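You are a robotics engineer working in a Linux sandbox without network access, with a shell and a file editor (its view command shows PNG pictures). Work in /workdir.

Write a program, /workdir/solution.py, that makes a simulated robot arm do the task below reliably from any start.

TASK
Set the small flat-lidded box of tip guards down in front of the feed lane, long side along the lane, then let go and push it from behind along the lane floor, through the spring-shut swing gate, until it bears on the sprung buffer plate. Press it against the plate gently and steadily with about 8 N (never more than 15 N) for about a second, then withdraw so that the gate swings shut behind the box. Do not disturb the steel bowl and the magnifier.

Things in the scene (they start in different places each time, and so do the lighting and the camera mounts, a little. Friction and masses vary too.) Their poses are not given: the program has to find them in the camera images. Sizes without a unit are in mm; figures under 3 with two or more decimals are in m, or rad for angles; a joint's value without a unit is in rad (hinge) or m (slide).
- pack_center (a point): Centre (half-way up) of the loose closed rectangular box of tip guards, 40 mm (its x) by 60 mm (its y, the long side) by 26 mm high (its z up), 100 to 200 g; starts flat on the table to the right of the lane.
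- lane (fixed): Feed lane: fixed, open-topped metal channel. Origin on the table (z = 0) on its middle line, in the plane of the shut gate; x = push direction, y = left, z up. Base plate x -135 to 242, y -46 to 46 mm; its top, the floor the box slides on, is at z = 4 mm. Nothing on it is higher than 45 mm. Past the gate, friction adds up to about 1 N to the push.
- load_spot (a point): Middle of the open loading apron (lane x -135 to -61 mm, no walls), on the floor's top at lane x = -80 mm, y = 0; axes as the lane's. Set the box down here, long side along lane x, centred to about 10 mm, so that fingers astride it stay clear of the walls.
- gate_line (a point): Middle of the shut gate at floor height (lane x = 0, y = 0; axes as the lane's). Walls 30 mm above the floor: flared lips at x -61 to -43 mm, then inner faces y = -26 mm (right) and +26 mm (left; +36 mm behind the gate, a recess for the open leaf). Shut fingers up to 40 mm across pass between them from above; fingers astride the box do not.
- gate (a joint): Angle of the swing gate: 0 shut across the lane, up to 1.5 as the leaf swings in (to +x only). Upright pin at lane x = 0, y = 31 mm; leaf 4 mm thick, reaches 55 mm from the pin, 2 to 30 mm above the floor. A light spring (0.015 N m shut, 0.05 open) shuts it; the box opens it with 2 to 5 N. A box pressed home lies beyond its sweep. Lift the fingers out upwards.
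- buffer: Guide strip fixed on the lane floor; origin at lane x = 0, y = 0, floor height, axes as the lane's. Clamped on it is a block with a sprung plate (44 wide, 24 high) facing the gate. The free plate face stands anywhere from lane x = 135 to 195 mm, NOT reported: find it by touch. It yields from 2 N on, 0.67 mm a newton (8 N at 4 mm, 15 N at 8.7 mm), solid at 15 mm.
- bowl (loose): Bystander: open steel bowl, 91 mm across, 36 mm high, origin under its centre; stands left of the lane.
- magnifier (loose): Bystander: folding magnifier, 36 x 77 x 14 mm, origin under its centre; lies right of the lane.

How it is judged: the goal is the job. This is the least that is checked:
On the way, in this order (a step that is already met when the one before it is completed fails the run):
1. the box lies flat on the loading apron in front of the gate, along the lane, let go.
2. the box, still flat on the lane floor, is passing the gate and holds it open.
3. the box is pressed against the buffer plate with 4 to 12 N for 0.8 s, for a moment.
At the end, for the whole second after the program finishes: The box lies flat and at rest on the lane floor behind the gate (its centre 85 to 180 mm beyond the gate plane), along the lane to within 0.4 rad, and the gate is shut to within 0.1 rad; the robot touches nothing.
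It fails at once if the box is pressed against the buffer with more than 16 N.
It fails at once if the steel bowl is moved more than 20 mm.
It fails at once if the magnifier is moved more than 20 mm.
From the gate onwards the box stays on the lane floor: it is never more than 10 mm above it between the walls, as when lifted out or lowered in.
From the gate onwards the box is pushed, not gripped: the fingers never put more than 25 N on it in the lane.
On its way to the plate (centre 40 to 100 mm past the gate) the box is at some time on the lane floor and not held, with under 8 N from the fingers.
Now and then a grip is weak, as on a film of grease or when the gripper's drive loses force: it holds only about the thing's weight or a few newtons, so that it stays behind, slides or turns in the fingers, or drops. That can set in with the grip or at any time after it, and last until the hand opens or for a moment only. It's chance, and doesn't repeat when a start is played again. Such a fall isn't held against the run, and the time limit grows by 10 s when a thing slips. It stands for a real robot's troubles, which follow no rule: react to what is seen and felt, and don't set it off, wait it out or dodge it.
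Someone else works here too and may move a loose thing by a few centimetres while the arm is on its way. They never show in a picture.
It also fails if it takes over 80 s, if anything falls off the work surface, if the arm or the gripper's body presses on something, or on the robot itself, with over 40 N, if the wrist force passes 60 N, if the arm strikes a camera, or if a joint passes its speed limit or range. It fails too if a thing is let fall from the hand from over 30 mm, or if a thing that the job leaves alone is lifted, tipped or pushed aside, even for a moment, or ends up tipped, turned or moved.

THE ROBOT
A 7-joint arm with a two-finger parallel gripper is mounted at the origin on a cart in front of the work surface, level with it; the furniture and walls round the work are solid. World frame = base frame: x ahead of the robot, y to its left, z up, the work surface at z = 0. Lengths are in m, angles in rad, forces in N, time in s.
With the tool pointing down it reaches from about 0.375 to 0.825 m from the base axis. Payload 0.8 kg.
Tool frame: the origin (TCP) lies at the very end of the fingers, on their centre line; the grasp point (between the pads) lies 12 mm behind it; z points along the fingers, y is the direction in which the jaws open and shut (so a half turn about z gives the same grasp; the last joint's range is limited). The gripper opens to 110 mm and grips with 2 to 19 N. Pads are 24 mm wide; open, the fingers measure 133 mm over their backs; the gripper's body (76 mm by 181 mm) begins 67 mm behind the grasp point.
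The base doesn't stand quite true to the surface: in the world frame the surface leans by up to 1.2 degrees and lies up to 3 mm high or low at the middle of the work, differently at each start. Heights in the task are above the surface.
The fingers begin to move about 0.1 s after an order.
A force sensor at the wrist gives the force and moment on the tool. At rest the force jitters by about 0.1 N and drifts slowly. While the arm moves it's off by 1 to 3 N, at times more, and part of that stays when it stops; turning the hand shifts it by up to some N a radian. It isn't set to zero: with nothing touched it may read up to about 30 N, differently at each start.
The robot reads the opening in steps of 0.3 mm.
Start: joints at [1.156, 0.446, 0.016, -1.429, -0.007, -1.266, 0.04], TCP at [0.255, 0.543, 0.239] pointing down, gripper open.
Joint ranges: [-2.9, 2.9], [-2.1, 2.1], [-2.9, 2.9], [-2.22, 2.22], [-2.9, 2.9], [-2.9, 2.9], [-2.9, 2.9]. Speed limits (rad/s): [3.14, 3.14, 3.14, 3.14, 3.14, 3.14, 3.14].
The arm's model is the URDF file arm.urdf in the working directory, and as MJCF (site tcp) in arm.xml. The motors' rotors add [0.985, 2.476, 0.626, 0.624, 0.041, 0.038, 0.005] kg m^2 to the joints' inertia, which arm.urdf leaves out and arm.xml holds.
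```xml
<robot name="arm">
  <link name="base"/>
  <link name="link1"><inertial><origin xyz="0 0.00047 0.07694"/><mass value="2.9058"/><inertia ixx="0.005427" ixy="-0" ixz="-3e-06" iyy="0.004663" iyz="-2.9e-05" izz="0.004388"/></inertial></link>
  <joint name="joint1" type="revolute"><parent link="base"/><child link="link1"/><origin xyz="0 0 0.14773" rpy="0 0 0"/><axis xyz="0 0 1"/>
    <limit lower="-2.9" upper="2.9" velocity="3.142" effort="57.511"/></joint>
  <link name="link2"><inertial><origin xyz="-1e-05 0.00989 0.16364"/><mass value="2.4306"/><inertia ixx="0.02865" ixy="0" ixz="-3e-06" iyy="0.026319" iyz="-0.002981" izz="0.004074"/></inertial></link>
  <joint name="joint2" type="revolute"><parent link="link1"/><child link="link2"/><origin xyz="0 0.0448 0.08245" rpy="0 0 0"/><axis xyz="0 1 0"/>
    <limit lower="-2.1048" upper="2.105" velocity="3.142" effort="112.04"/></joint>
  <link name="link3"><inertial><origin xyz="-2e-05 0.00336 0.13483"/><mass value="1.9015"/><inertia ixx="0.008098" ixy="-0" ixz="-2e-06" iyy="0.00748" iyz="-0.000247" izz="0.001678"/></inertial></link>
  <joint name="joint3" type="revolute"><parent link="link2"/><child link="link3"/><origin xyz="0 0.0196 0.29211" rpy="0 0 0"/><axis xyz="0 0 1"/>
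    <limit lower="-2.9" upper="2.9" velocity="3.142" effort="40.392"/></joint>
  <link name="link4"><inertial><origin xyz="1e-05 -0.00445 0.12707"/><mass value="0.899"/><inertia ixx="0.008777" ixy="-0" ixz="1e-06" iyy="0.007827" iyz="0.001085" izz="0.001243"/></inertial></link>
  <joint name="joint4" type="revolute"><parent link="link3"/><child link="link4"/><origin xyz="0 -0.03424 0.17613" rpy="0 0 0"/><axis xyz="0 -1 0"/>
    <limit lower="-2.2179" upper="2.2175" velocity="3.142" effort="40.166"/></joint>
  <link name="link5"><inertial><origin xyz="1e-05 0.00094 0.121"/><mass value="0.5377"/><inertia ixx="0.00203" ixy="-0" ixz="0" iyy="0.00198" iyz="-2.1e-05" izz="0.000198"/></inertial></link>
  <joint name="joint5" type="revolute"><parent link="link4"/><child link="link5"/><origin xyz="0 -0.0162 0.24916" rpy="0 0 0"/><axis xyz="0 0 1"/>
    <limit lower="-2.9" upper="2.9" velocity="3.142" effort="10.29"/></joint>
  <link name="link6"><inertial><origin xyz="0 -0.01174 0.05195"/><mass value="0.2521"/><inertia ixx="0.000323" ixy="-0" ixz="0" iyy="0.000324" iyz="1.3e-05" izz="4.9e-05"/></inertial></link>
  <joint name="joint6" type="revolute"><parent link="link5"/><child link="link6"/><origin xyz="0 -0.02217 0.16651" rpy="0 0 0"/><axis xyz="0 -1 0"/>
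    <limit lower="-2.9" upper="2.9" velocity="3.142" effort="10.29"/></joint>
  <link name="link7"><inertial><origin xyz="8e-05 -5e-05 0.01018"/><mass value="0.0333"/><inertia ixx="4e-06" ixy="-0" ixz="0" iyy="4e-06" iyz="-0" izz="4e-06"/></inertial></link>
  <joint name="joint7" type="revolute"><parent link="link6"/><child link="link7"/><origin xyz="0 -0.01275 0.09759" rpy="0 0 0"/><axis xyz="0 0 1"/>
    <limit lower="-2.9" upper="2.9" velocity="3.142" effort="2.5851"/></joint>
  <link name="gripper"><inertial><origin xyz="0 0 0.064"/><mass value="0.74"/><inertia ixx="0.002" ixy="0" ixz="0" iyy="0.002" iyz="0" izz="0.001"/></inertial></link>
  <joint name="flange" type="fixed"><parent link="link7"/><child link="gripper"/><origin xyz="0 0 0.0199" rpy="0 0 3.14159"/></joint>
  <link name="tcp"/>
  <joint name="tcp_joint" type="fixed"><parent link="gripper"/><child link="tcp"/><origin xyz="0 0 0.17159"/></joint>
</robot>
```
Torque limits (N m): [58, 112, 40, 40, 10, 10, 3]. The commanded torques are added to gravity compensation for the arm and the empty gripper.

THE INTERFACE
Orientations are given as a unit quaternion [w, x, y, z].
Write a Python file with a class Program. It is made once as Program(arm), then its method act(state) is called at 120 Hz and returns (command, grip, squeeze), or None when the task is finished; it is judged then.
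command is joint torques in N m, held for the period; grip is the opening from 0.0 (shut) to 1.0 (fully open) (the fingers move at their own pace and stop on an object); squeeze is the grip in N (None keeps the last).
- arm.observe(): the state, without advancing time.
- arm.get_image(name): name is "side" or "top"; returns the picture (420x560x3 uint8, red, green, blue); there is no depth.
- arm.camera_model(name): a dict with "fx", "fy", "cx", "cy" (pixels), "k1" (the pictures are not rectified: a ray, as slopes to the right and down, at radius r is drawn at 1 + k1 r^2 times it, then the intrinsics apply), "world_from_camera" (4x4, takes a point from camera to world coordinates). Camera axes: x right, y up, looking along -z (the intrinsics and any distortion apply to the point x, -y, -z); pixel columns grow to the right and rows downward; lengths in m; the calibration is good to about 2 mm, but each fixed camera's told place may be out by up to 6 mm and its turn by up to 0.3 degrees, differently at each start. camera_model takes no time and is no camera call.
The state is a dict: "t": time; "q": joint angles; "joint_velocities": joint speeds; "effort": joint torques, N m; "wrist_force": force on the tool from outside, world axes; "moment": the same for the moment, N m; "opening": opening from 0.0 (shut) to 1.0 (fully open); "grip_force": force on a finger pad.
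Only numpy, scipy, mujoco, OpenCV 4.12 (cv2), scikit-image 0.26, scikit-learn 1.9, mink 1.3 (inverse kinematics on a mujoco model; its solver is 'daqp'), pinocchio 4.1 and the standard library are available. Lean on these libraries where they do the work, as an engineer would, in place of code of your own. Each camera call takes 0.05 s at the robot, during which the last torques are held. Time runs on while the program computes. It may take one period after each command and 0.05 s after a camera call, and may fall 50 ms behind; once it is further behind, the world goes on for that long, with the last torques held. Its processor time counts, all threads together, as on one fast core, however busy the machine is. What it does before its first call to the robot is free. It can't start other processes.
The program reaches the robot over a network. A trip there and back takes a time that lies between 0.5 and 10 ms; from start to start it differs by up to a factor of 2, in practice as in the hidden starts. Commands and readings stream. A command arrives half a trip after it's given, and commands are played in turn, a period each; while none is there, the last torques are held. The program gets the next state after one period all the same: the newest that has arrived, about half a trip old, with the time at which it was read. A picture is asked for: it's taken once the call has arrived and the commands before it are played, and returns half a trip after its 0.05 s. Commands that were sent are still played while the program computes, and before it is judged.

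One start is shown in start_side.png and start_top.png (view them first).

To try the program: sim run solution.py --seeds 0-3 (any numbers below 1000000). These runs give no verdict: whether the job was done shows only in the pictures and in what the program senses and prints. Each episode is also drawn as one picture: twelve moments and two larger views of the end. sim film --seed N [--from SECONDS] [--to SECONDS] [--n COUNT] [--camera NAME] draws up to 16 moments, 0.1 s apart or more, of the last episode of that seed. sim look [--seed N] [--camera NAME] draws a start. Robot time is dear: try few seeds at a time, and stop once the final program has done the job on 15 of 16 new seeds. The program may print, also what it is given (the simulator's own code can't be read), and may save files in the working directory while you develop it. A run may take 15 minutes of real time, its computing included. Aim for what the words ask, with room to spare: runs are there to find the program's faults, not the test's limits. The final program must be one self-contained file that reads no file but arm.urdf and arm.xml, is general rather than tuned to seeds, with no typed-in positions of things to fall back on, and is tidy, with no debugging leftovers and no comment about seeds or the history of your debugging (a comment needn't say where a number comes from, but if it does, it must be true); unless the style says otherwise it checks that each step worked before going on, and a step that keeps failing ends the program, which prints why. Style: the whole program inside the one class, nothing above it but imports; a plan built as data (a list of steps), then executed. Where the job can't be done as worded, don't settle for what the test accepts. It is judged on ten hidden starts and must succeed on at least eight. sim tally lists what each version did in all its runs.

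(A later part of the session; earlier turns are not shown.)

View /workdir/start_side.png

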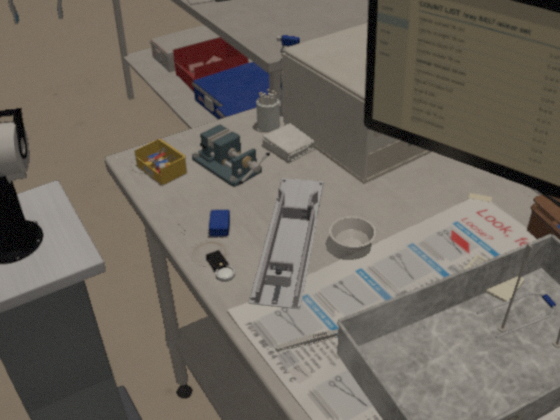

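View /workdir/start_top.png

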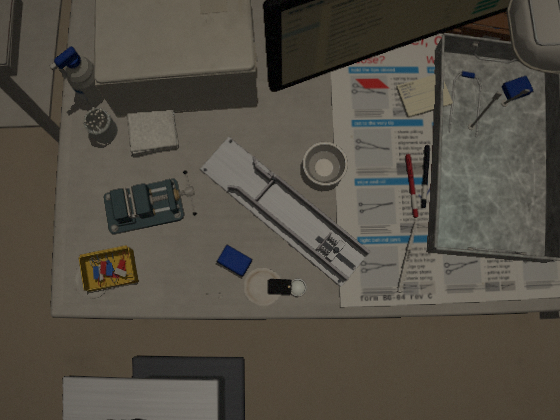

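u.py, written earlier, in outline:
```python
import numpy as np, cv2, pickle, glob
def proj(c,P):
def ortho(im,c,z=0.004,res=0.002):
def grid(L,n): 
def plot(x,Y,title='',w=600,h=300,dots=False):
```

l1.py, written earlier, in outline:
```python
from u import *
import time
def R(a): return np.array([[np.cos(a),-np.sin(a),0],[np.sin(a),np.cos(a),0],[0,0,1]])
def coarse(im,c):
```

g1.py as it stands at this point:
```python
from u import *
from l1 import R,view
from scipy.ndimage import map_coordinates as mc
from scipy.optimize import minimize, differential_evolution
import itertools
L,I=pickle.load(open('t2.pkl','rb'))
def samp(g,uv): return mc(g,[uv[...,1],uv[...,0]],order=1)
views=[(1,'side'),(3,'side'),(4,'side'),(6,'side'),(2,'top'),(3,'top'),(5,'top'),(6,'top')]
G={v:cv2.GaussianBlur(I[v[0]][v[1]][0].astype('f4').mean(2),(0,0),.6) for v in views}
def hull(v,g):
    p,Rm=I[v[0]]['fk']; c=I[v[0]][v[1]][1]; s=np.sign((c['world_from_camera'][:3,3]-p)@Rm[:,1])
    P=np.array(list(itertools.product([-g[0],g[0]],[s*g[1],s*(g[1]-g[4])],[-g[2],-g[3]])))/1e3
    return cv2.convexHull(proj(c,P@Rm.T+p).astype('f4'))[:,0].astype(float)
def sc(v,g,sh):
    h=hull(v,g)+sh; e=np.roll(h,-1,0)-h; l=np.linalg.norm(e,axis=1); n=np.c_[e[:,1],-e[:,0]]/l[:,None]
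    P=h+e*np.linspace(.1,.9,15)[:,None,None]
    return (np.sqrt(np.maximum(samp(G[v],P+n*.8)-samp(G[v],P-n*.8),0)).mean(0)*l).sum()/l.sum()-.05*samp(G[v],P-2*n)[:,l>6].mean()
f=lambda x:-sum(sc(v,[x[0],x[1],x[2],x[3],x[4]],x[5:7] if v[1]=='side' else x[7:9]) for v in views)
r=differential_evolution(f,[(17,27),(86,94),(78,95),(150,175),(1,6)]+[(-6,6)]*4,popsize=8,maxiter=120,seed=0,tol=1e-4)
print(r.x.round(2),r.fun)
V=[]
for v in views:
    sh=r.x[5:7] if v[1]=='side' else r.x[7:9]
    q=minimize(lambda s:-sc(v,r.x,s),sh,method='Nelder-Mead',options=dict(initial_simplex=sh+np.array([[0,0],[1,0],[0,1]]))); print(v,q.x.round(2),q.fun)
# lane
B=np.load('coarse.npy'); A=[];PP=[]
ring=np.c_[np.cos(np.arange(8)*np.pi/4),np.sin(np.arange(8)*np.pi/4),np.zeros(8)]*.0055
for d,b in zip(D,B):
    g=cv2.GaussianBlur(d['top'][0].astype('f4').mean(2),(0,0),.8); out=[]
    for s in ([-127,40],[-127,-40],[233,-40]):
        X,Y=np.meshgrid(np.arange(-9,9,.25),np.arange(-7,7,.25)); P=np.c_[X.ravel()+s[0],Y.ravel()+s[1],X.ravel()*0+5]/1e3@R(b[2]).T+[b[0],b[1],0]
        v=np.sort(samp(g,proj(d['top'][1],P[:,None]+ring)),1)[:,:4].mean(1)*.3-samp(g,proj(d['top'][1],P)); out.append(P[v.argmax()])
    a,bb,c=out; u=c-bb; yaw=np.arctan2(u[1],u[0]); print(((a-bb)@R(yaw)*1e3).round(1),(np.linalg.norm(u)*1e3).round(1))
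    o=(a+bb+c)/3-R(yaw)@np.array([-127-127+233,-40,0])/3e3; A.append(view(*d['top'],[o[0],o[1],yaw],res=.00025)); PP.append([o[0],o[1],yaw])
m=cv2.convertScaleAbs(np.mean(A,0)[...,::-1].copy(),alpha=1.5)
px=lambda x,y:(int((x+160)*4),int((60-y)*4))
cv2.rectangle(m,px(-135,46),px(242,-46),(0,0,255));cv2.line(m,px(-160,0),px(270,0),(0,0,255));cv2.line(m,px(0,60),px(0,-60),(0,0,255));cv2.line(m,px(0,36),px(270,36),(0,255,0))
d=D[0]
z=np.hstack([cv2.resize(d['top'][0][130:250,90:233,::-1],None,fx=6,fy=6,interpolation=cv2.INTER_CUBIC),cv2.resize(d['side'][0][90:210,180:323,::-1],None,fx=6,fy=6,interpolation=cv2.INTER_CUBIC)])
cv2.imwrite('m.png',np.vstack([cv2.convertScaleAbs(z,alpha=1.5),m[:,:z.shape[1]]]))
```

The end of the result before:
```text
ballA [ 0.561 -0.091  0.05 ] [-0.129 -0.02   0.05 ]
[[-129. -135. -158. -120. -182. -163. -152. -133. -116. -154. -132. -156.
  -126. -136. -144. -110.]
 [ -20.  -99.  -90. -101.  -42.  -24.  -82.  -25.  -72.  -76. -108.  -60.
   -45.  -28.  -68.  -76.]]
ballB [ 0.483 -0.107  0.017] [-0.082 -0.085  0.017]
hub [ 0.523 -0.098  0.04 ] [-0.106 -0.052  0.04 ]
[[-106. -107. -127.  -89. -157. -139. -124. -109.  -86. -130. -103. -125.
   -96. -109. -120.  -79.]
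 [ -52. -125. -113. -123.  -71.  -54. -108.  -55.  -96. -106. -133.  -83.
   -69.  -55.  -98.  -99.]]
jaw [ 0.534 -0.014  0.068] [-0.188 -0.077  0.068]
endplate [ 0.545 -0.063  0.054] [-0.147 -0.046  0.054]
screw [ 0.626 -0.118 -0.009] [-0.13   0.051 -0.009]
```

```bash
cd /workdir; cat > solution.py <<'E'
import itertools
from collections import deque, namedtuple

import cv2
import mink
import mujoco
import numpy as np
from scipy.ndimage import map_coordinates
from scipy.optimize import least_squares, minimize
from scipy.spatial.transform import Rotation


class Program:
    """Sets the box on the apron, pushes it through the gate and presses it on the buffer.

    Units are m, rad, N and s. A hand pose is [x, y, z, yaw, pitch]: the fingertips' place, the
    heading of the tool's x axis, and the lean about the jaw axis. Steps and motions are
    generators that yield one command per control period.
    """

    class StepFailed(Exception):
        pass

    Step = namedtuple("Step", "name action resume_at")
    Box = namedtuple("Box", "centre axes misfit")  # axes: columns along length, width, height
    Grasp = namedtuple("Grasp", "pose width gap")

    DT = 1 / 120
    MAX_FAILURES = 4
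    CAMERAS = ("top", "side")

    # Joint servo. The gains are per unit inertia; the light wrist joints get extra stiffness.
    KP, KD, KI = 350.0, 30.0, 1200.0
    WRIST_STIFFNESS = np.array([0, 0, 0, 0, 20, 20, 4])
    DRY_FRICTION = np.array([1.9, 4.3, 1.3, 2.2, 0.47, 0.31, 0.11])
    VISCOUS_FRICTION = np.array([1.5, 2.0, 1.5, 1.7, 0.6, 0.36, 0.17])
    WRIST_TURN_LIMIT = 2.65

    # Hand. END_CAP holds the tool-frame extents of the black plate on each end of its body.
    FULL_GAP = 0.110
    PAD_WIDTH = 0.024
    FINGER_THICKNESS = 0.0115
    SQUEEZE = 17.0
    END_CAP = ((-0.0206, 0.0206), (0.084, 0.0898), (-0.1646, -0.0938))

    # Box and lane. Lane features are (x, y) in the lane's frame.
    BOX_SIZE = np.array([0.060, 0.040, 0.026])
    FLOOR_Z, WALL_Z = 0.004, 0.034
    LOAD_X = -0.080
    PLATE_X = (0.135, 0.195)
    GATE_REACH = 0.055
    WALLS = np.array([[(-61, -40), (-43, -28)], [(-43, -28), (240, -28)], [(-61, 40), (-43, 28)],
                      [(-43, 28), (0, 28)], [(0, 38), (240, 38)], [(0, -26), (0, 31)]]) / 1000
    SCREWS = np.array([(-125, 40), (-125, -40), (232, -40)]) / 1000

    # The job.
    GRASP_HEIGHT = 0.006
    HOVER_HEIGHT = 0.065
    CARRY_CLEARANCE = 0.052
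    PUSH_HEIGHT = 0.011
    PUSH_Y = -0.003  # the gate's leaf steers the box towards the right wall
    PRESS_FORCE = 8.0
    PRESS_TIME = 1.1
    SLIDING_FRICTION = 0.5
    PLATE_COMPLIANCE = 0.00067

    def __init__(self, arm):
        cv2.setNumThreads(1)
        self.arm = arm
        self.model = mujoco.MjModel.from_xml_path("arm.xml")
        self.model.opt.gravity[:] = 0  # the robot compensates gravity itself
        self.data = mujoco.MjData(self.model)
        self.reference = mink.Configuration(self.model)
        self.hand_task = mink.FrameTask("tcp", "site", position_cost=1.0, orientation_cost=0.3)
        self.elbow_task = mink.PostureTask(self.model, [0, 0, 0.02, 0, 0, 0, 0], gain=0.05)
        self.speeds = np.zeros(7)
        self.error_sum = np.zeros(7)
        self.forces = deque(maxlen=60)
        self.gap = self.FULL_GAP
        self.state = self.pose = self.cameras = self.pictures = self.first_pictures = None
        self.lane = self.box = self.free_spot = self.grasp = None
        self.table_z = 0.0
        self.plan = [
            self.Step("survey", self.survey, resume_at="survey"),
            self.Step("calibrate", self.calibrate, resume_at="calibrate"),
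            self.Step("approach", self.approach, resume_at="approach"),
            self.Step("grip", self.grip, resume_at="approach"),
            self.Step("lift", self.lift, resume_at="approach"),
            self.Step("carry", self.carry, resume_at="approach"),
            self.Step("set down", self.set_down, resume_at="approach"),
            self.Step("get behind", self.get_behind, resume_at="approach"),
            self.Step("push", self.push, resume_at="push"),
            self.Step("press", self.press, resume_at="press"),
            self.Step("withdraw", self.withdraw, resume_at="withdraw"),
        ]
        self.commands = self.execute()

    def act(self, state):
        self.state = state
        self.forces.append(np.array(state["wrist_force"]))
        return next(self.commands, None)

    def execute(self):
        """Runs the plan; after a failure it goes on at the failed step's resume_at."""
        self.reference.update(self.state["q"])
        self.elbow_task.set_target(self.state["q"])
        tip, axes = self.hand()
        self.pose = np.r_[tip, self.heading(axes[:, 0]), 0.0]
        names = [step.name for step in self.plan]
        failures = dict.fromkeys(names, 0)
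        index = 0
        while index < len(self.plan):
            step = self.plan[index]
            try:
                yield from step.action()
                index += 1
            except self.StepFailed as reason:
                print(f"{self.state['t']:.1f} s: '{step.name}' failed: {reason}")
                failures[step.name] += 1
                if failures[step.name] == self.MAX_FAILURES:
                    print(f"Giving up: '{step.name}' keeps failing.")
                    yield from self.rise()
                    return
                index = names.index(step.resume_at)
        print("Done.")

    # ---------------------------------------------------------------- steps

    def survey(self):
        """Finds the lane and the box while the arm is out of the cameras' way."""
        self.cameras = {name: dict(self.arm.camera_model(name)) for name in self.CAMERAS}
        yield from self.look()
        self.first_pictures = self.pictures
        self.lane = self.fit_lane(self.search_lane())
        self.box = self.find_box(near=self.from_lane([0, 0, 0]))

    def calibrate(self):
        """Shows the hand to both cameras and takes their mounting errors out."""
        spot = self.from_lane([0, 0, 0.09])
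        sights = [camera["world_from_camera"][:2, 3] - spot[:2] for camera in self.cameras.values()]
        between = sum(sight / np.linalg.norm(sight) for sight in sights)
        yield from self.swing(np.r_[spot, self.hand_yaw(self.heading(between) + np.pi / 2, spot), 0])
        yield from self.look()
        for name, camera in self.cameras.items():
            shift = self.end_cap_shift(name)
            camera["cx"] += shift[0]
            camera["cy"] += shift[1]
        self.lane = self.fit_lane(self.lane)
        self.box = self.find_box(near=self.box.centre, first_look=True)
        self.table_z = self.underside(self.box)
        self.free_spot = self.box.centre

    def approach(self):
        """Hovers over the box until a fresh look finds it where the hand is aimed."""
        yield from self.rise()
        for attempt in range(5):
            aimed_at = self.box.centre
            yield from self.look()
            self.box = self.find_box(near=aimed_at)
            self.grasp = self.choose_grasp()
            self.gap = self.grasp.gap
            yield from self.move(self.at_height(self.grasp.pose, self.hover_z()))
            if attempt and np.linalg.norm(self.box.centre - aimed_at) < 0.005:
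                return
        raise self.StepFailed("the box does not stay in one place")

    def grip(self):
        yield from self.set_gap(self.grasp.gap)
        if (yield from self.move(self.grasp.pose, speed=0.05, stop_force=5.0)):
            raise self.StepFailed("the fingers met something on the way down")
        yield from self.set_gap(0.0)
        if not self.holding() or self.state["grip_force"] < self.SQUEEZE / 2:
            reason = (f"poor grip: {self.opening() * 1000:.0f} mm, "
                      f"{self.state['grip_force']:.1f} N")
            yield from self.set_gap(self.grasp.gap)
            raise self.StepFailed(reason)

    def lift(self):
        """Lifts the box clear of the walls; puts it back if it slides in the fingers."""
        height = self.table_z + self.CARRY_CLEARANCE - self.underside(self.box)
        yield from self.while_holding(self.move(self.at_height(self.pose, self.pose[2] + height), 0.07))
        yield from self.look()
        expected = self.box.centre + [0, 0, height]
        seen = self.fit_box(self.box_views(expected), expected, self.box.axes, held=True)
        turn = Rotation.from_matrix(seen.axes @ self.box.axes.T).magnitude()
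        if np.linalg.norm(seen.centre - expected) > 0.007 or turn > 0.25:
            yield from self.put_down(self.grasp.pose[2])
            raise self.StepFailed("the box slid in the fingers")

    def carry(self):
        if self.grasp.width != self.BOX_SIZE[1] or self.tilt(self.box) > 0.2:
            yield from self.lay_flat()
            raise self.StepFailed("the box lay awkwardly and was set down for a new grip")
        spot = self.from_lane([self.LOAD_X, 0, 0])
        yaw = self.hand_yaw(self.lane[2], spot)
        overhang = (self.box.centre - self.grasp.pose[:3]) @ self.about_z(self.pose[3])[:, 0]
        tip = spot - overhang * self.about_z(yaw)[:, 0]
        yield from self.while_holding(self.move(np.r_[tip[:2], self.pose[2], yaw, 0], 0.15))

    def set_down(self):
        resting_z = self.grasp.pose[2] - self.underside(self.box) + self.table_z + self.FLOOR_Z
        yield from self.put_down(resting_z)

    def get_behind(self):
        """Checks how the box lies on the apron, then lowers the shut fingers behind it."""
        stand_off = self.BOX_SIZE[0] / 2 + self.PAD_WIDTH / 2 + 0.006
        yield from self.rise()
        self.gap = 0.0
        yield from self.move(self.pose_in_lane(self.LOAD_X - stand_off, 0.0))
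        yield from self.set_gap(0.0)
        yield from self.look()
        self.box = self.find_box(near=self.box.centre)
        x, y, _ = self.to_lane(self.box.centre)
        if (abs(x - self.LOAD_X) > 0.012 or abs(y) > 0.008 or self.skew(self.box) > 0.2
                or self.tilt(self.box) > 0.2):
            raise self.StepFailed("the box does not lie flat and straight on the loading spot")
        yield from self.move(self.pose_in_lane(x - stand_off, y))
        low = self.at_height(self.pose, self.underside(self.box) + self.PUSH_HEIGHT)
        if (yield from self.move(low, speed=0.04, stop_force=5.0)):
            raise self.StepFailed("the fingers met something on the way down")

    def push(self):
        """Pushes the box through the gate, to just short of the nearest place of the plate."""
        for front, y in ((-0.015, 0.0), (self.PLATE_X[0] - 0.012, self.PUSH_Y)):
            if self.box_front() < front:
                if (yield from self.move(self.pushing_pose(front, y), 0.03, stop_force=12.0)):
                    yield from self.back_off(0.006)
                    raise self.StepFailed("the box jams in the lane")

    def press(self):
        """Zeroes the force reading, feels for the plate and holds the force against it."""
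        yield from self.back_off(0.002)
        yield from self.wait(0.5)
        zero = self.force(30)
        ahead = self.about_z(self.lane[2])[:, 0]
        farthest = self.pushing_pose(self.PLATE_X[1] + 0.012, self.PUSH_Y)
        if not (yield from self.creep(farthest, 0.014, stop_force=4.5)):
            raise self.StepFailed("the plate was not felt")
        steady = []
        for _ in range(round(5.0 / self.DT)):
            force = (self.force(6) - zero) @ ahead - self.SLIDING_FRICTION
            shortfall = self.PRESS_FORCE - force
            steady = steady + [force] if abs(shortfall) < (2.0 if steady else 0.7) else []
            if len(steady) * self.DT >= self.PRESS_TIME or force > 12.0:
                break
            speed = np.clip(4.0 * shortfall * self.PLATE_COMPLIANCE, -0.008, 0.008)
            yield self.servo(self.pose + np.r_[ahead * speed * self.DT, 0, 0])
        yield from self.back_off(0.007)
        if len(steady) * self.DT < self.PRESS_TIME:
            raise self.StepFailed("the force on the plate did not settle")
        print(f"Pressed with {np.mean(steady):.1f} N for {len(steady) * self.DT:.1f} s.")

    def withdraw(self):
        """Lifts the fingers out and checks that the box is home and the gate shut."""
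        yield from self.move(self.at_height(self.pose, self.table_z + 0.09), speed=0.08)
        yield from self.move(self.at_height(self.pose_in_lane(-0.13, 0.0), self.table_z + 0.12))
        yield from self.look()
        self.box = self.find_box(near=self.from_lane([self.PLATE_X[0], 0, 0]))
        x, y, _ = self.to_lane(self.box.centre)
        if x - self.BOX_SIZE[0] / 2 < self.GATE_REACH or abs(y) > 0.02 or self.skew(self.box) > 0.4:
            raise self.StepFailed("the box does not lie along the lane beyond the gate")
        if self.gate_contrast(self.pictures) < 0.4 * self.gate_contrast(self.first_pictures):
            raise self.StepFailed("the gate is not seen to be shut")
        print(f"The box lies {x * 1000:.0f} mm beyond the shut gate.")

    # ------------------------------------------------------ handling the box

    def choose_grasp(self):
        """Picks the grip with room for the fingers; across the width and central if possible."""
        obstacles = self.obstacles()
        box = self.box
        options = []
        for side, shift, slack, raised in itertools.product(
                (1, 0), (0, -0.005, 0.005, -0.011, 0.011, -0.018, 0.018),
                (0.020, 0.013, 0.008), (0, 0.005, 0.011)):
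            if abs(box.axes[2, side]) > 0.5:
                continue
            width = self.BOX_SIZE[side]
            yaw = self.hand_yaw(self.heading(box.axes[:, side]) + np.pi / 2, box.centre)
            frame = self.about_z(yaw)
            tip = box.centre + frame @ [shift, 0, self.GRASP_HEIGHT + raised - self.BOX_SIZE[2] / 2]
            around = np.abs((obstacles[obstacles[:, 2] > tip[2] - 0.003] - tip) @ frame)[:, :2]
            outline = [self.PAD_WIDTH / 2, (width + slack) / 2 + self.FINGER_THICKNESS]
            room = (around - outline).max(axis=1).min(initial=0.007)
            merit = (5 * room + 0.5 * slack - 0.5 * abs(shift) - raised + 0.03 * side
                     - 0.1 * abs(box.axes[2, side]))
            if room > 0.002:
                options.append((merit, self.Grasp(np.r_[tip, yaw, 0], width, width + slack)))
        if not options:
            raise self.StepFailed("there is no room for the fingers beside the box")
        return max(options, key=lambda option: option[0])[1]

    def obstacles(self):
        """Top points of the lane and of black things near the box, such as the magnifier."""
        walls = np.linspace(self.WALLS[:, 0], self.WALLS[:, 1], 60).reshape(-1, 2)
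        plate = self.grid(np.linspace(-0.135, 0.242, 60), [-0.046, 0.046], [self.FLOOR_Z])
        span = np.arange(-0.08, 0.08, 0.002)
        nearby = self.grid(self.box.centre[0] + span, self.box.centre[1] + span, [self.table_z + 0.014])
        black = np.abs(self.to_lane(nearby)[:, 1]) > 0.05
        seen = np.zeros(len(nearby), bool)
        for name, picture in self.pictures.items():
            hidden = self.hidden_pixels(name, with_robot=True)
            self.paint(hidden, name, self.box_corners(self.box.centre, self.box.axes, 0.006))
            visible = self.sample(hidden, self.project(name, nearby)) == 0
            dark = self.sample(picture.max(axis=2), self.project(name, nearby)) < 22
            black &= dark | ~visible
            seen |= visible
        lane = self.from_lane(np.vstack([self.with_z(walls, self.WALL_Z), plate]))
        return np.vstack([lane, nearby[black & seen]])

    def holding(self):
        return abs(self.opening() - self.grasp.width) < 0.005

    def while_holding(self, motion):
        """Runs a motion, and brakes and fails the step if the box leaves the fingers."""
        before = self.pose
        for command in motion:
            yield command
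            stride, before = self.pose - before, self.pose
            if not self.holding():
                self.gap = self.opening()
                for share in np.linspace(1, 0, 20):
                    yield self.servo(self.pose + share * stride)
                raise self.StepFailed("the box slipped out of the fingers")

    def put_down(self, resting_z):
        """Lowers the box until it is felt to land, near fingertip height resting_z, and lets go."""
        landed = yield from self.move(self.at_height(self.pose, resting_z + 0.006), 0.04, stop_force=5.0)
        if not landed:
            landed = yield from self.creep(self.at_height(self.pose, resting_z - 0.012), 0.01, 3.5)
        self.box = self.box._replace(centre=self.pose[:3])
        yield from self.set_gap(self.grasp.width + 0.010)
        if not landed:
            raise self.StepFailed("the box was not felt to land")

    def lay_flat(self):
        """Takes the held box to where it first lay, turned so that it settles on a large face."""
        yaw = self.pose[3]
        up = self.box.axes[:, 2] @ self.about_z(yaw)
        pitch = -np.arctan(up[0] / (up[2] or 1e-9))
        # The camera bracket on the hand's -x side allows little negative pitch.
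        pitch = 0.85 if abs(pitch) > 1.2 else np.clip(pitch, -0.35, 0.85)
        above = np.r_[self.free_spot[:2], self.pose[2] + 0.01, yaw, pitch]
        yield from self.while_holding(self.move(above, 0.15))
        yield from self.put_down(self.table_z + 0.012)

    def box_front(self):
        """Lane x of the box's front while the fingers bear on its back."""
        return self.to_lane(self.pose[:3])[0] + self.PAD_WIDTH / 2 + self.BOX_SIZE[0]

    def pushing_pose(self, front, y):
        return self.pose_in_lane(front - self.BOX_SIZE[0] - self.PAD_WIDTH / 2, y)

    def back_off(self, distance):
        x, y, _ = self.to_lane(self.pose[:3])
        yield from self.move(self.pose_in_lane(x - distance, y), speed=0.012)

    def pose_in_lane(self, x, y):
        """Hand pose over a lane point, at the present height, with the jaws across the lane."""
        point = self.from_lane([x, y, 0])
        return np.r_[point[:2], self.pose[2], self.hand_yaw(self.lane[2], point), 0]

    def hand_yaw(self, yaw, point):
        """Of the yaws half turns apart, the reachable one with the hand's bracket most down-lane."""
        bearing = self.heading(point)
        options = [option for option in yaw + np.pi * np.arange(-4, 5)
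                   if abs(option - bearing) < self.WRIST_TURN_LIMIT]
        return min(options, key=lambda option: np.cos(option - self.lane[2]))

    def hover_z(self):
        box_top = 2 * self.box.centre[2] - self.underside(self.box)
        return max(self.table_z + self.HOVER_HEIGHT, box_top + 0.025)

    # --------------------------------------------------------------- motion

    def servo(self, pose):
        """One period's command: follows the pose with inverse dynamics and a joint PID."""
        self.pose = pose
        turn = Rotation.from_euler("ZYX", [pose[3], pose[4], np.pi]).as_matrix()
        self.hand_task.set_target(
            mink.SE3.from_rotation_and_translation(mink.SO3.from_matrix(turn), pose[:3]))
        angles = self.reference.q
        speeds = mink.solve_ik(self.reference, [self.hand_task, self.elbow_task], self.DT, "daqp", 1e-6)
        self.reference.integrate_inplace(speeds, self.DT)
        accelerations = np.clip((speeds - self.speeds) / self.DT, -10, 10)
        self.speeds = speeds
        error = angles - self.state["q"]
        self.error_sum += error * self.DT
        self.data.qpos[:], self.data.qvel[:] = angles, speeds
        self.data.qacc[:] = (accelerations + self.KP * error + self.KI * self.error_sum
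                             + self.KD * (speeds - self.state["joint_velocities"]))
        mujoco.mj_inverse(self.model, self.data)
        sliding = np.tanh((speeds + 0.02 * accelerations + 2 * error) / 0.008)
        torques = (self.data.qfrc_inverse + self.WRIST_STIFFNESS * (error + 4 * self.error_sum)
                   + self.DRY_FRICTION * sliding + self.VISCOUS_FRICTION * speeds)
        return self.command(torques)

    def command(self, torques):
        return torques, float(np.clip(self.gap / self.FULL_GAP, 0, 1)), self.SQUEEZE

    def follow(self, poses, stop_force=None):
        """Runs through poses; stops and returns True if more than stop_force opposes the hand."""
        zero = self.force(12)
        travel = poses[-1][:3] - self.pose[:3]
        travel /= np.linalg.norm(travel) + 1e-9
        for pose in poses:
            yield self.servo(pose)
            if stop_force and (zero - self.force(3)) @ travel > stop_force:
                return True
        return False

    def ease(self, duration):
        """Minimum-jerk progress from 0 to 1, a row per period."""
        u = np.linspace(0, 1, round(duration / self.DT) + 1)[1:, None]
        return u ** 3 * (10 - 15 * u + 6 * u ** 2)

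    def move(self, goal, speed=0.2, stop_force=None):
        """Straight, eased move at the given mean speed."""
        change = goal - self.pose
        distance = np.linalg.norm(change[:3])
        duration = max(distance / speed, 2.2 * np.sqrt(distance), 0.15 + np.abs(change[3:]).max())
        return (yield from self.follow(self.pose + change * self.ease(duration), stop_force))

    def creep(self, goal, speed, stop_force):
        """Slow move at an even speed, to feel for a contact."""
        periods = np.linalg.norm(goal[:3] - self.pose[:3]) / speed / self.DT
        return (yield from self.follow(np.linspace(self.pose, goal, int(periods) + 2), stop_force))

    def swing(self, goal):
        """Long move on an arc about the base, losing height only late."""
        start, end = (np.r_[np.hypot(*pose[:2]), self.heading(pose), pose[2:]]
                      for pose in (self.pose, goal))
        change = end - start
        progress = self.ease(0.8 + max(1.3 * abs(change[1]), 0.8 * abs(change[3] - change[1])))
        radius, bearing, *rest = (start + change * progress ** [1, 1, 4, 1, 1]).T
        yield from self.follow(np.column_stack([radius * np.cos(bearing), radius * np.sin(bearing), *rest]))

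    def rise(self):
        if self.box is not None and self.pose[2] < self.hover_z():
            yield from self.move(self.at_height(self.pose, self.hover_z()), speed=0.1)

    def wait(self, duration):
        for _ in range(round(duration / self.DT)):
            yield self.servo(self.pose)

    def set_gap(self, gap):
        """Orders a finger gap and waits until the fingers have stopped."""
        self.gap = gap
        if abs(self.opening() - gap) < 0.001:
            return
        yield from self.wait(0.15)
        for _ in range(15):
            before = self.opening()
            yield from self.wait(0.15)
            if abs(self.opening() - before) < 0.0005:
                return

    def opening(self):
        return self.state["opening"] * self.FULL_GAP

    def force(self, periods):
        return np.mean(list(self.forces)[-periods:], axis=0)

    def hand(self):
        """Measured fingertip position and tool axes."""
        self.data.qpos[:] = self.state["q"]
        mujoco.mj_kinematics(self.model, self.data)
        site = self.data.site("tcp")
        return site.xpos.copy(), site.xmat.reshape(3, 3).copy()

    # --------------------------------------------------------------- vision

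    def look(self):
        """Takes both pictures. With zero torque held, friction keeps the arm still meanwhile."""
        if self.pictures is not None:
            yield from self.wait(0.1)
        yield self.command(np.zeros(7))
        self.pictures = {name: self.arm.get_image(name) for name in self.CAMERAS}

    def search_lane(self):
        """Rough lane (x, y, yaw): matches its walls to the dark lines of a plan view."""
        cell, corner = 0.003, np.array([0.2, -0.7])
        plan = corner + cell * np.stack(np.meshgrid(np.arange(250), np.arange(400)), axis=-1)
        lines = cv2.morphologyEx(np.log(self.grey(self.first_pictures["top"]) + 10),
                                 cv2.MORPH_BLACKHAT, np.ones((9, 9)))
        lines = cv2.GaussianBlur(np.minimum(lines, 0.6), (0, 0), 1)
        lines = self.sample(lines, self.project("top", self.with_z(plan, self.WALL_Z / 2)))
        matches = []
        for yaw in np.radians(np.arange(0, 360, 2)):
            walls = self.WALLS @ self.about_z(yaw)[:2, :2].T / cell
            low, high = walls.min(axis=(0, 1)) - 8, walls.max(axis=(0, 1)) + 8
            template = np.zeros((high - low)[::-1].astype(int), np.float32)
            cv2.polylines(template, np.int32((walls - low) * 16), False, 1, 2, shift=4)
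            template = cv2.GaussianBlur(template, (0, 0), 1)
            _, score, _, place = cv2.minMaxLoc(cv2.matchTemplate(lines, template, cv2.TM_CCOEFF_NORMED))
            matches.append((score, *(corner + (place - low) * cell), yaw))
        fits = [self.refine_lane(np.array(match[1:])) for match in sorted(matches)[-5:]]
        return max(fits, key=lambda fit: fit[1])[0]

    def refine_lane(self, guess):
        """Lane (x, y, yaw) near a guess that best fits its screws, strip and walls, and the fit."""
        picture = np.log(self.grey(self.first_pictures["top"]) + 10)
        screws = self.with_z(self.SCREWS, self.FLOOR_Z + 0.001)
        ring = 0.005 * np.array([(1, 0, 0), (0, 1, 0), (-1, 0, 0), (0, -1, 0)])
        strip = self.grid(np.linspace(0.143, 0.235, 16), [0], [self.FLOOR_Z])
        walls = self.grid(np.linspace(0.02, 0.12, 6), [-0.030, 0.036], [0.019])
        across = np.array([(0, 1, 0), (0, -1, 0)])
        # Each mark: its weight, points that should be dark, and lighter points round them.
        marks = [(0.6, screws[:, None], screws[:, None] + ring),
                 (0.3, strip[:, None] + 0.003 * across, strip[:, None] + 0.007 * across),
                 (0.1, walls[:, None], walls[:, None] + 0.006 * across)]

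        def score(lanes):
            turns = Rotation.from_euler("z", lanes[:, 2:]).as_matrix()
            origins = self.with_z(lanes[:, :2], 0)[:, None, None]
            total = 0
            for weight, *points in marks:
                dark, light = (
                    self.sample(picture, self.project("top", origins + np.einsum("lij,mkj->lmki", turns, p)))
                    for p in points)
                total += weight * np.tanh(3 * (light.min(axis=2) - dark.max(axis=2)).clip(0)).mean(axis=1)
            return total

        span = np.arange(-0.015, 0.0151, 0.002)
        lanes = guess + self.grid(span, span, np.radians(np.arange(-2, 2.1, 0.5)))
        return self.maximise(score, lanes, [0.001, 0.001, 0.004])

    def fit_lane(self, guess):
        lane, fit = self.refine_lane(guess)
        if fit < 0.3:
            raise self.StepFailed("the lane is not seen")
        return lane

    def gate_contrast(self, pictures):
        """How much darker the shut leaf's place is than the floor beyond it, in the side picture."""
        picture = np.log(self.grey(pictures["side"]) + 10)
        span = np.linspace(-0.012, 0.012, 9)
        leaf, beyond = (self.sample(picture, self.project("side", self.from_lane(self.grid([0], span, [z]))))
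                        for z in (self.WALL_Z - 0.012, self.WALL_Z + 0.012))
        return np.median(beyond - leaf)

    def end_cap_shift(self, name):
        """Pixels by which the hand's nearer end cap is seen away from where it should be."""
        tip, axes = self.hand()
        side = np.sign((self.cameras[name]["world_from_camera"][:3, 3] - tip) @ axes[:, 1])
        corners, edges, normals = self.outline(name, tip + self.grid(*self.END_CAP) * [1, side, 1] @ axes.T)
        rim = corners + edges * np.linspace(0.1, 0.9, 12)[:, None, None]
        lengths = np.linalg.norm(edges, axis=1)
        picture = self.grey(self.pictures[name])

        def score(shifts):
            outside, inside, core = (self.sample(picture, rim + shifts[:, None, None] + depth * normals)
                                     for depth in (0.8, -0.8, -2.0))
            sharp_and_black = np.sqrt((outside - inside).clip(0)) - 0.05 * core
            return np.average(sharp_and_black.mean(axis=1), axis=1, weights=lengths)

        span = np.arange(-12.0, 12.1)
        shift, fit = self.maximise(score, self.grid(span, span), [0.5, 0.5])
        if fit < 2.5:
            raise self.StepFailed(f"the {name} camera does not see the hand")
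        return shift

    def find_box(self, near, first_look=False):
        """Fits the box to the best blue patch near a point: lying flat, or else in any attitude."""
        patches = []
        for name, picture in (self.first_pictures if first_look else self.pictures).items():
            blue = cv2.morphologyEx(np.uint8(self.blueness(picture) > 0.9), cv2.MORPH_OPEN, np.ones((3, 3)))
            _, _, stats, middles = cv2.connectedComponentsWithStats(blue)
            for area, pixel in zip(stats[1:, cv2.CC_STAT_AREA], middles[1:]):
                point = self.back_project(name, pixel, self.table_z + 0.018)
                distance = np.linalg.norm(point[:2] - near[:2])
                if 80 < area < 1200 and distance < 0.25:
                    patches.append((area / (0.1 + distance), *point))
        if not patches:
            raise self.StepFailed("the box is not seen")
        centre = np.array(max(patches)[1:])
        views = self.box_views(centre, first_look)
        ground = self.table_z + self.FLOOR_Z * (abs(self.to_lane(centre)[1]) < 0.046)

        def best_fit(attitudes, flat):
            fits = []
            for yaw, (pitch, roll) in itertools.product(self.lane[2] + np.radians([0, 60, 120]), attitudes):
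                axes = Rotation.from_euler("ZYX", [yaw, pitch, roll]).as_matrix()
                start = np.r_[centre[:2], ground + np.abs(axes[2]) @ self.BOX_SIZE / 2]
                fits.append(self.fit_box(views, start, axes, flat))
            return min(fits, key=lambda box: box.misfit)

        box = best_fit([(0, 0)], flat=True)
        if box.misfit > 0.06:
            tumbled = best_fit([(0.5, 0), (-0.5, 0), (0, 0.5), (0, -0.5), (0, np.pi / 2), (np.pi / 2, 0)], flat=False)
            if tumbled.misfit < 0.6 * box.misfit:
                box = tumbled
        if box.misfit > 0.35:
            raise self.StepFailed("nothing in view has the shape of the box")
        return box

    def box_views(self, centre, first_look=False):
        """For each camera: its name, the unhidden pixels round a point and their blueness."""
        views = []
        span = np.arange(-28, 29)
        for name, picture in (self.first_pictures if first_look else self.pictures).items():
            pixels = self.grid(span, span) + np.round(self.project(name, centre))
            pixels = pixels[self.sample(self.hidden_pixels(name, not first_look), pixels) == 0]
            views.append((name, pixels, self.sample(self.blueness(picture), pixels)))
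        return views

    def fit_box(self, views, centre, axes, flat=False, held=False):
        """Adjusts a box pose until its silhouettes cover the blue pixels."""
        pull = np.array([0.3, 0.3, 0.05] if held else [0.01, 0.01, 0.5 if flat else 0.05])

        def pose(change):
            turn = np.r_[0, 0, change[3]] if flat else change[3:]
            return centre + change[:3] / 1000, Rotation.from_rotvec(turn / 30).as_matrix() @ axes

        def residuals(change):
            parts = [pull * change[:3]]
            solid = self.box_corners(*pose(change), margin=-0.0005)
            for name, pixels, blue in views:
                corners, _, normals = self.outline(name, solid)
                outside = (normals @ pixels.T - (corners * normals).sum(axis=1)[:, None]).max(axis=0)
                parts.append(0.5 - 0.5 * np.tanh(outside / 0.7) - blue)
            return np.concatenate(parts)

        fit = least_squares(residuals, np.zeros(4 if flat else 6), x_scale=5.0, ftol=3e-3, max_nfev=25)
        blue_area = sum(blue.sum() for _, _, blue in views)
        return self.Box(*pose(fit.x), 2 * fit.cost / (blue_area + 1))

    def hidden_pixels(self, name, with_robot):
        """Mask of where the lane's walls, and the robot if asked, could hide the box."""
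        mask = np.zeros(self.pictures[name].shape[:2], np.uint8)
        for wall in self.WALLS:
            slab = self.with_z(wall, 0)[:, None] + self.grid([-0.002, 0.002], [-0.002, 0.002], [self.FLOOR_Z, self.WALL_Z + 0.002])
            self.paint(mask, name, self.from_lane(slab.reshape(-1, 3)))
        if with_robot:
            tip, axes = self.hand()
            finger = self.opening() / 2 + np.array([-0.001, 0.015])
            body = ([-0.026, 0.026], [-0.094, 0.094], [-0.172, -0.078])
            bracket = ([-0.068, 0], [-0.018, 0.018], [-0.130, -0.078])
            fingers = [([-0.015, 0.015], sign * finger, [-0.085, 0.001]) for sign in (1, -1)]
            for extents in (body, bracket, *fingers):
                self.paint(mask, name, tip + self.grid(*extents) @ axes.T)
            for link, radius in ((3, 0.06), (4, 0.055), (5, 0.045), (6, 0.035)):
                ends = self.data.xpos[link:link + 2, None]
                self.paint(mask, name, (ends + self.grid(*[(-radius, radius)] * 3)).reshape(-1, 3))
        return mask

    def paint(self, mask, name, solid):
        cv2.fillConvexPoly(mask, np.int32(np.round(self.outline(name, solid)[0])), 255)

    def outline(self, name, solid):
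        """Corners, edges and outward normals of a convex solid's silhouette."""
        pixels = self.project(name, solid)
        corners = pixels[cv2.convexHull(np.float32(pixels), returnPoints=False)[:, 0]]
        edges = np.roll(corners, -1, axis=0) - corners
        return corners, edges, edges[:, ::-1] * [1, -1] / np.linalg.norm(edges, axis=1)[:, None]

    def project(self, name, points):
        camera = self.cameras[name]
        frame = camera["world_from_camera"]
        local = (points - frame[:3, 3]) @ frame[:3, :3]
        slopes = local[..., :2] / local[..., 2:] * [-1, 1]
        # Capped so that points far outside the picture do not fold back into it.
        stretch = 1 + camera["k1"] * np.minimum((slopes ** 2).sum(axis=-1, keepdims=True), 1.0)
        return slopes * stretch * [camera["fx"], camera["fy"]] + [camera["cx"], camera["cy"]]

    def back_project(self, name, pixel, z):
        """The point at height z that is drawn at a pixel."""
        camera = self.cameras[name]
        frame = camera["world_from_camera"]
        matrix = np.array([[camera["fx"], 0, camera["cx"]], [0, camera["fy"], camera["cy"]], [0, 0, 1]])
        right, down = cv2.undistortPoints(pixel[None, None], matrix, np.r_[camera["k1"], 0, 0, 0]).ravel()
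        ray = frame[:3, :3] @ [right, -down, -1]
        return frame[:3, 3] + ray * (z - frame[2, 3]) / ray[2]

    @staticmethod
    def blueness(picture):
        """1 on the box's deep blue and 0 elsewhere, in light or shade."""
        _, green, blue = cv2.split(cv2.GaussianBlur(np.float32(picture), (0, 0), 0.5))
        return np.clip(((blue - green) / (blue + green + 10) - 0.05) / 0.18, 0, 1)

    @staticmethod
    def grey(picture):
        return cv2.GaussianBlur(np.float32(picture).mean(axis=2), (0, 0), 0.6)

    @staticmethod
    def sample(picture, pixels):
        return map_coordinates(picture, [pixels[..., 1], pixels[..., 0]], order=1, mode="nearest")

    @staticmethod
    def maximise(score, candidates, steps):
        """The best of the candidate rows, polished by a simplex search, and its score."""
        best = candidates[np.argmax(score(candidates))]
        simplex = np.vstack([best, best + np.diag(steps)])
        fit = minimize(lambda row: -score(row[None])[0], best, method="Nelder-Mead",
                       options={"initial_simplex": simplex, "maxfev": 60})
        return fit.x, -fit.fun

    # ------------------------------------------------------------- geometry

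    def from_lane(self, points):
        return np.asarray(points) @ self.about_z(self.lane[2]).T + np.r_[self.lane[:2], self.table_z]

    def to_lane(self, points):
        return (points - np.r_[self.lane[:2], self.table_z]) @ self.about_z(self.lane[2])

    def box_corners(self, centre, axes, margin):
        return centre + self.grid(*[(-1, 1)] * 3) * (self.BOX_SIZE / 2 + margin) @ axes.T

    def underside(self, box):
        return box.centre[2] - np.abs(box.axes[2]) @ self.BOX_SIZE / 2

    def skew(self, box):
        return np.arcsin(abs(np.sin(self.heading(box.axes[:, 0]) - self.lane[2])))

    @staticmethod
    def tilt(box):
        return np.arccos(min(abs(box.axes[2, 2]), 1.0))

    @staticmethod
    def heading(vector):
        return np.arctan2(vector[1], vector[0])

    @staticmethod
    def about_z(angle):
        return Rotation.from_euler("z", angle).as_matrix()

    @staticmethod
    def at_height(pose, z):
        return np.r_[pose[:2], z, pose[3:]]

    @staticmethod
    def with_z(points, z):
        return np.insert(points, 2, z, axis=-1)

    @staticmethod
    def grid(*values):
        """Every combination of the values, one to a row."""
        return np.array(list(itertools.product(*values)), float)
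E
cat > off.py <<'E'
from u import *
import time
from solution import Program
from l1 import view
V=[];W=[]
for d in D:
    p=Program(None); p.state=d['st']; p.cameras={n:dict(d[n][1]) for n in p.CAMERAS}; p.pictures=p.first_pictures={n:d[n][0] for n in p.CAMERAS}
    t=time.process_time(); p.lane,f=p.refine_lane(p.search_lane()); t1=time.process_time()
    b=p.find_box(p.from_lane([0,0,0])); t2=time.process_time();p.box=b; g=p.choose_grasp(); t3=time.process_time()
    print(p.lane.round(3),round(f,2),round(p.refine_lane(p.lane+[.03,-.02,0])[1],2),(p.to_lane(b.centre)*1e3).round(),round(b.misfit,3),round(p.tilt(b),2),round(p.gate_contrast(p.pictures),2),g.gap,np.round([t1-t,t2-t1,t3-t2],2))
    m=view(*d['top'],p.lane,res=.001).copy(); cv2.rectangle(m,(25,14),(402,106),(255,0,0)); V.append(m)
    for n in p.CAMERAS:
        u,v=p.project(n,b.centre).astype(int)-26
        m=cv2.resize(d[n][0][v:v+53,u:u+53],None,fx=4,fy=4,interpolation=0)
        cv2.polylines(m,[((p.outline(n,p.box_corners(b.centre,b.axes,0))[0]-[u,v]+.5)*4).astype('i4')],True,(255,0,0)); W.append(m)
a=grid(V,4);b=grid(W,8)
cv2.imwrite('m.png',cv2.convertScaleAbs(np.vstack([a[:,:b.shape[1]],b])[...,::-1],alpha=1.5))
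E
OMP_NUM_THREADS=1 OPENBLAS_NUM_THREADS=1 python off.py
```

View /workdir/m.png

```text
[ 0.532 -0.215  4.297] 0.57 0.25 [  -6. -138.    8.] 0.207 0.0 0.25 0.06 [0.51 0.63 0.02]
[ 0.566 -0.259  4.067] 0.83 0.22 [  19. -147.   13.] 0.141 0.0 0.69 0.06 [0.5  0.61 0.02]
[ 0.526 -0.261  3.992] 0.79 0.17 [  19. -128.   19.] 0.107 0.0 0.65 0.06 [0.51 0.58 0.02]
[ 0.555 -0.249  3.987] 0.83 0.41 [  17. -142.   13.] 0.148 0.0 0.7 0.06 [0.5  0.54 0.02]
[ 0.51  -0.271  4.165] 0.84 0.25 [ -22. -140.   10.] 0.07 0.0 0.79 0.06 [0.49 0.56 0.02]
[ 0.507 -0.247  4.264] 0.83 0.27 [ -24. -130.   19.] 0.06 0.19 0.85 0.06 [0.5  0.54 0.02]
[ 0.539 -0.261  4.099] 0.75 0.22 [  49. -131.   26.] 0.056 0.18 0.59 0.06 [0.5  0.52 0.02]
[ 0.524 -0.223  4.239] 0.85 0.27 [  39. -142.   16.] 0.104 0.54 0.52 0.06 [0.52 0.53 0.02]
[ 0.545 -0.225  4.043] 0.78 0.37 [  -5. -122.   16.] 0.133 0.0 0.74 0.06 [0.51 0.54 0.02]
[ 0.563 -0.261  4.238] 0.69 0.27 [  25. -119.   12.] 0.175 0.8 0.62 0.08 [0.51 0.6  0.02]
[ 0.563 -0.265  4.011] 0.73 0.25 [  11. -157.   26.] 0.194 1.04 0.39 0.06 [0.53 0.55 0.02]
[ 0.504 -0.251  3.974] 0.81 0.29 [ -18. -117.   15.] 0.219 0.0 0.37 0.06 [0.51 0.53 0.02]
[ 0.52  -0.219  4.022] 0.84 0.27 [  -1. -150.   12.] 0.15 0.0 0.87 0.06 [0.51 0.6  0.02]
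[ 0.514 -0.221  4.12 ] 0.62 0.17 [  28. -140.   12.] 0.137 0.0 0.59 0.06 [0.52 0.63 0.02]
[ 0.554 -0.251  4.269] 0.83 0.31 [  21. -134.    6.] 0.102 0.0 0.35 0.06 [0.52 0.63 0.02]
[ 0.545 -0.227  3.979] 0.74 0.27 [  14. -153.    9.] 0.1 0.0 0.5 0.06 [0.51 0.55 0.02]
```

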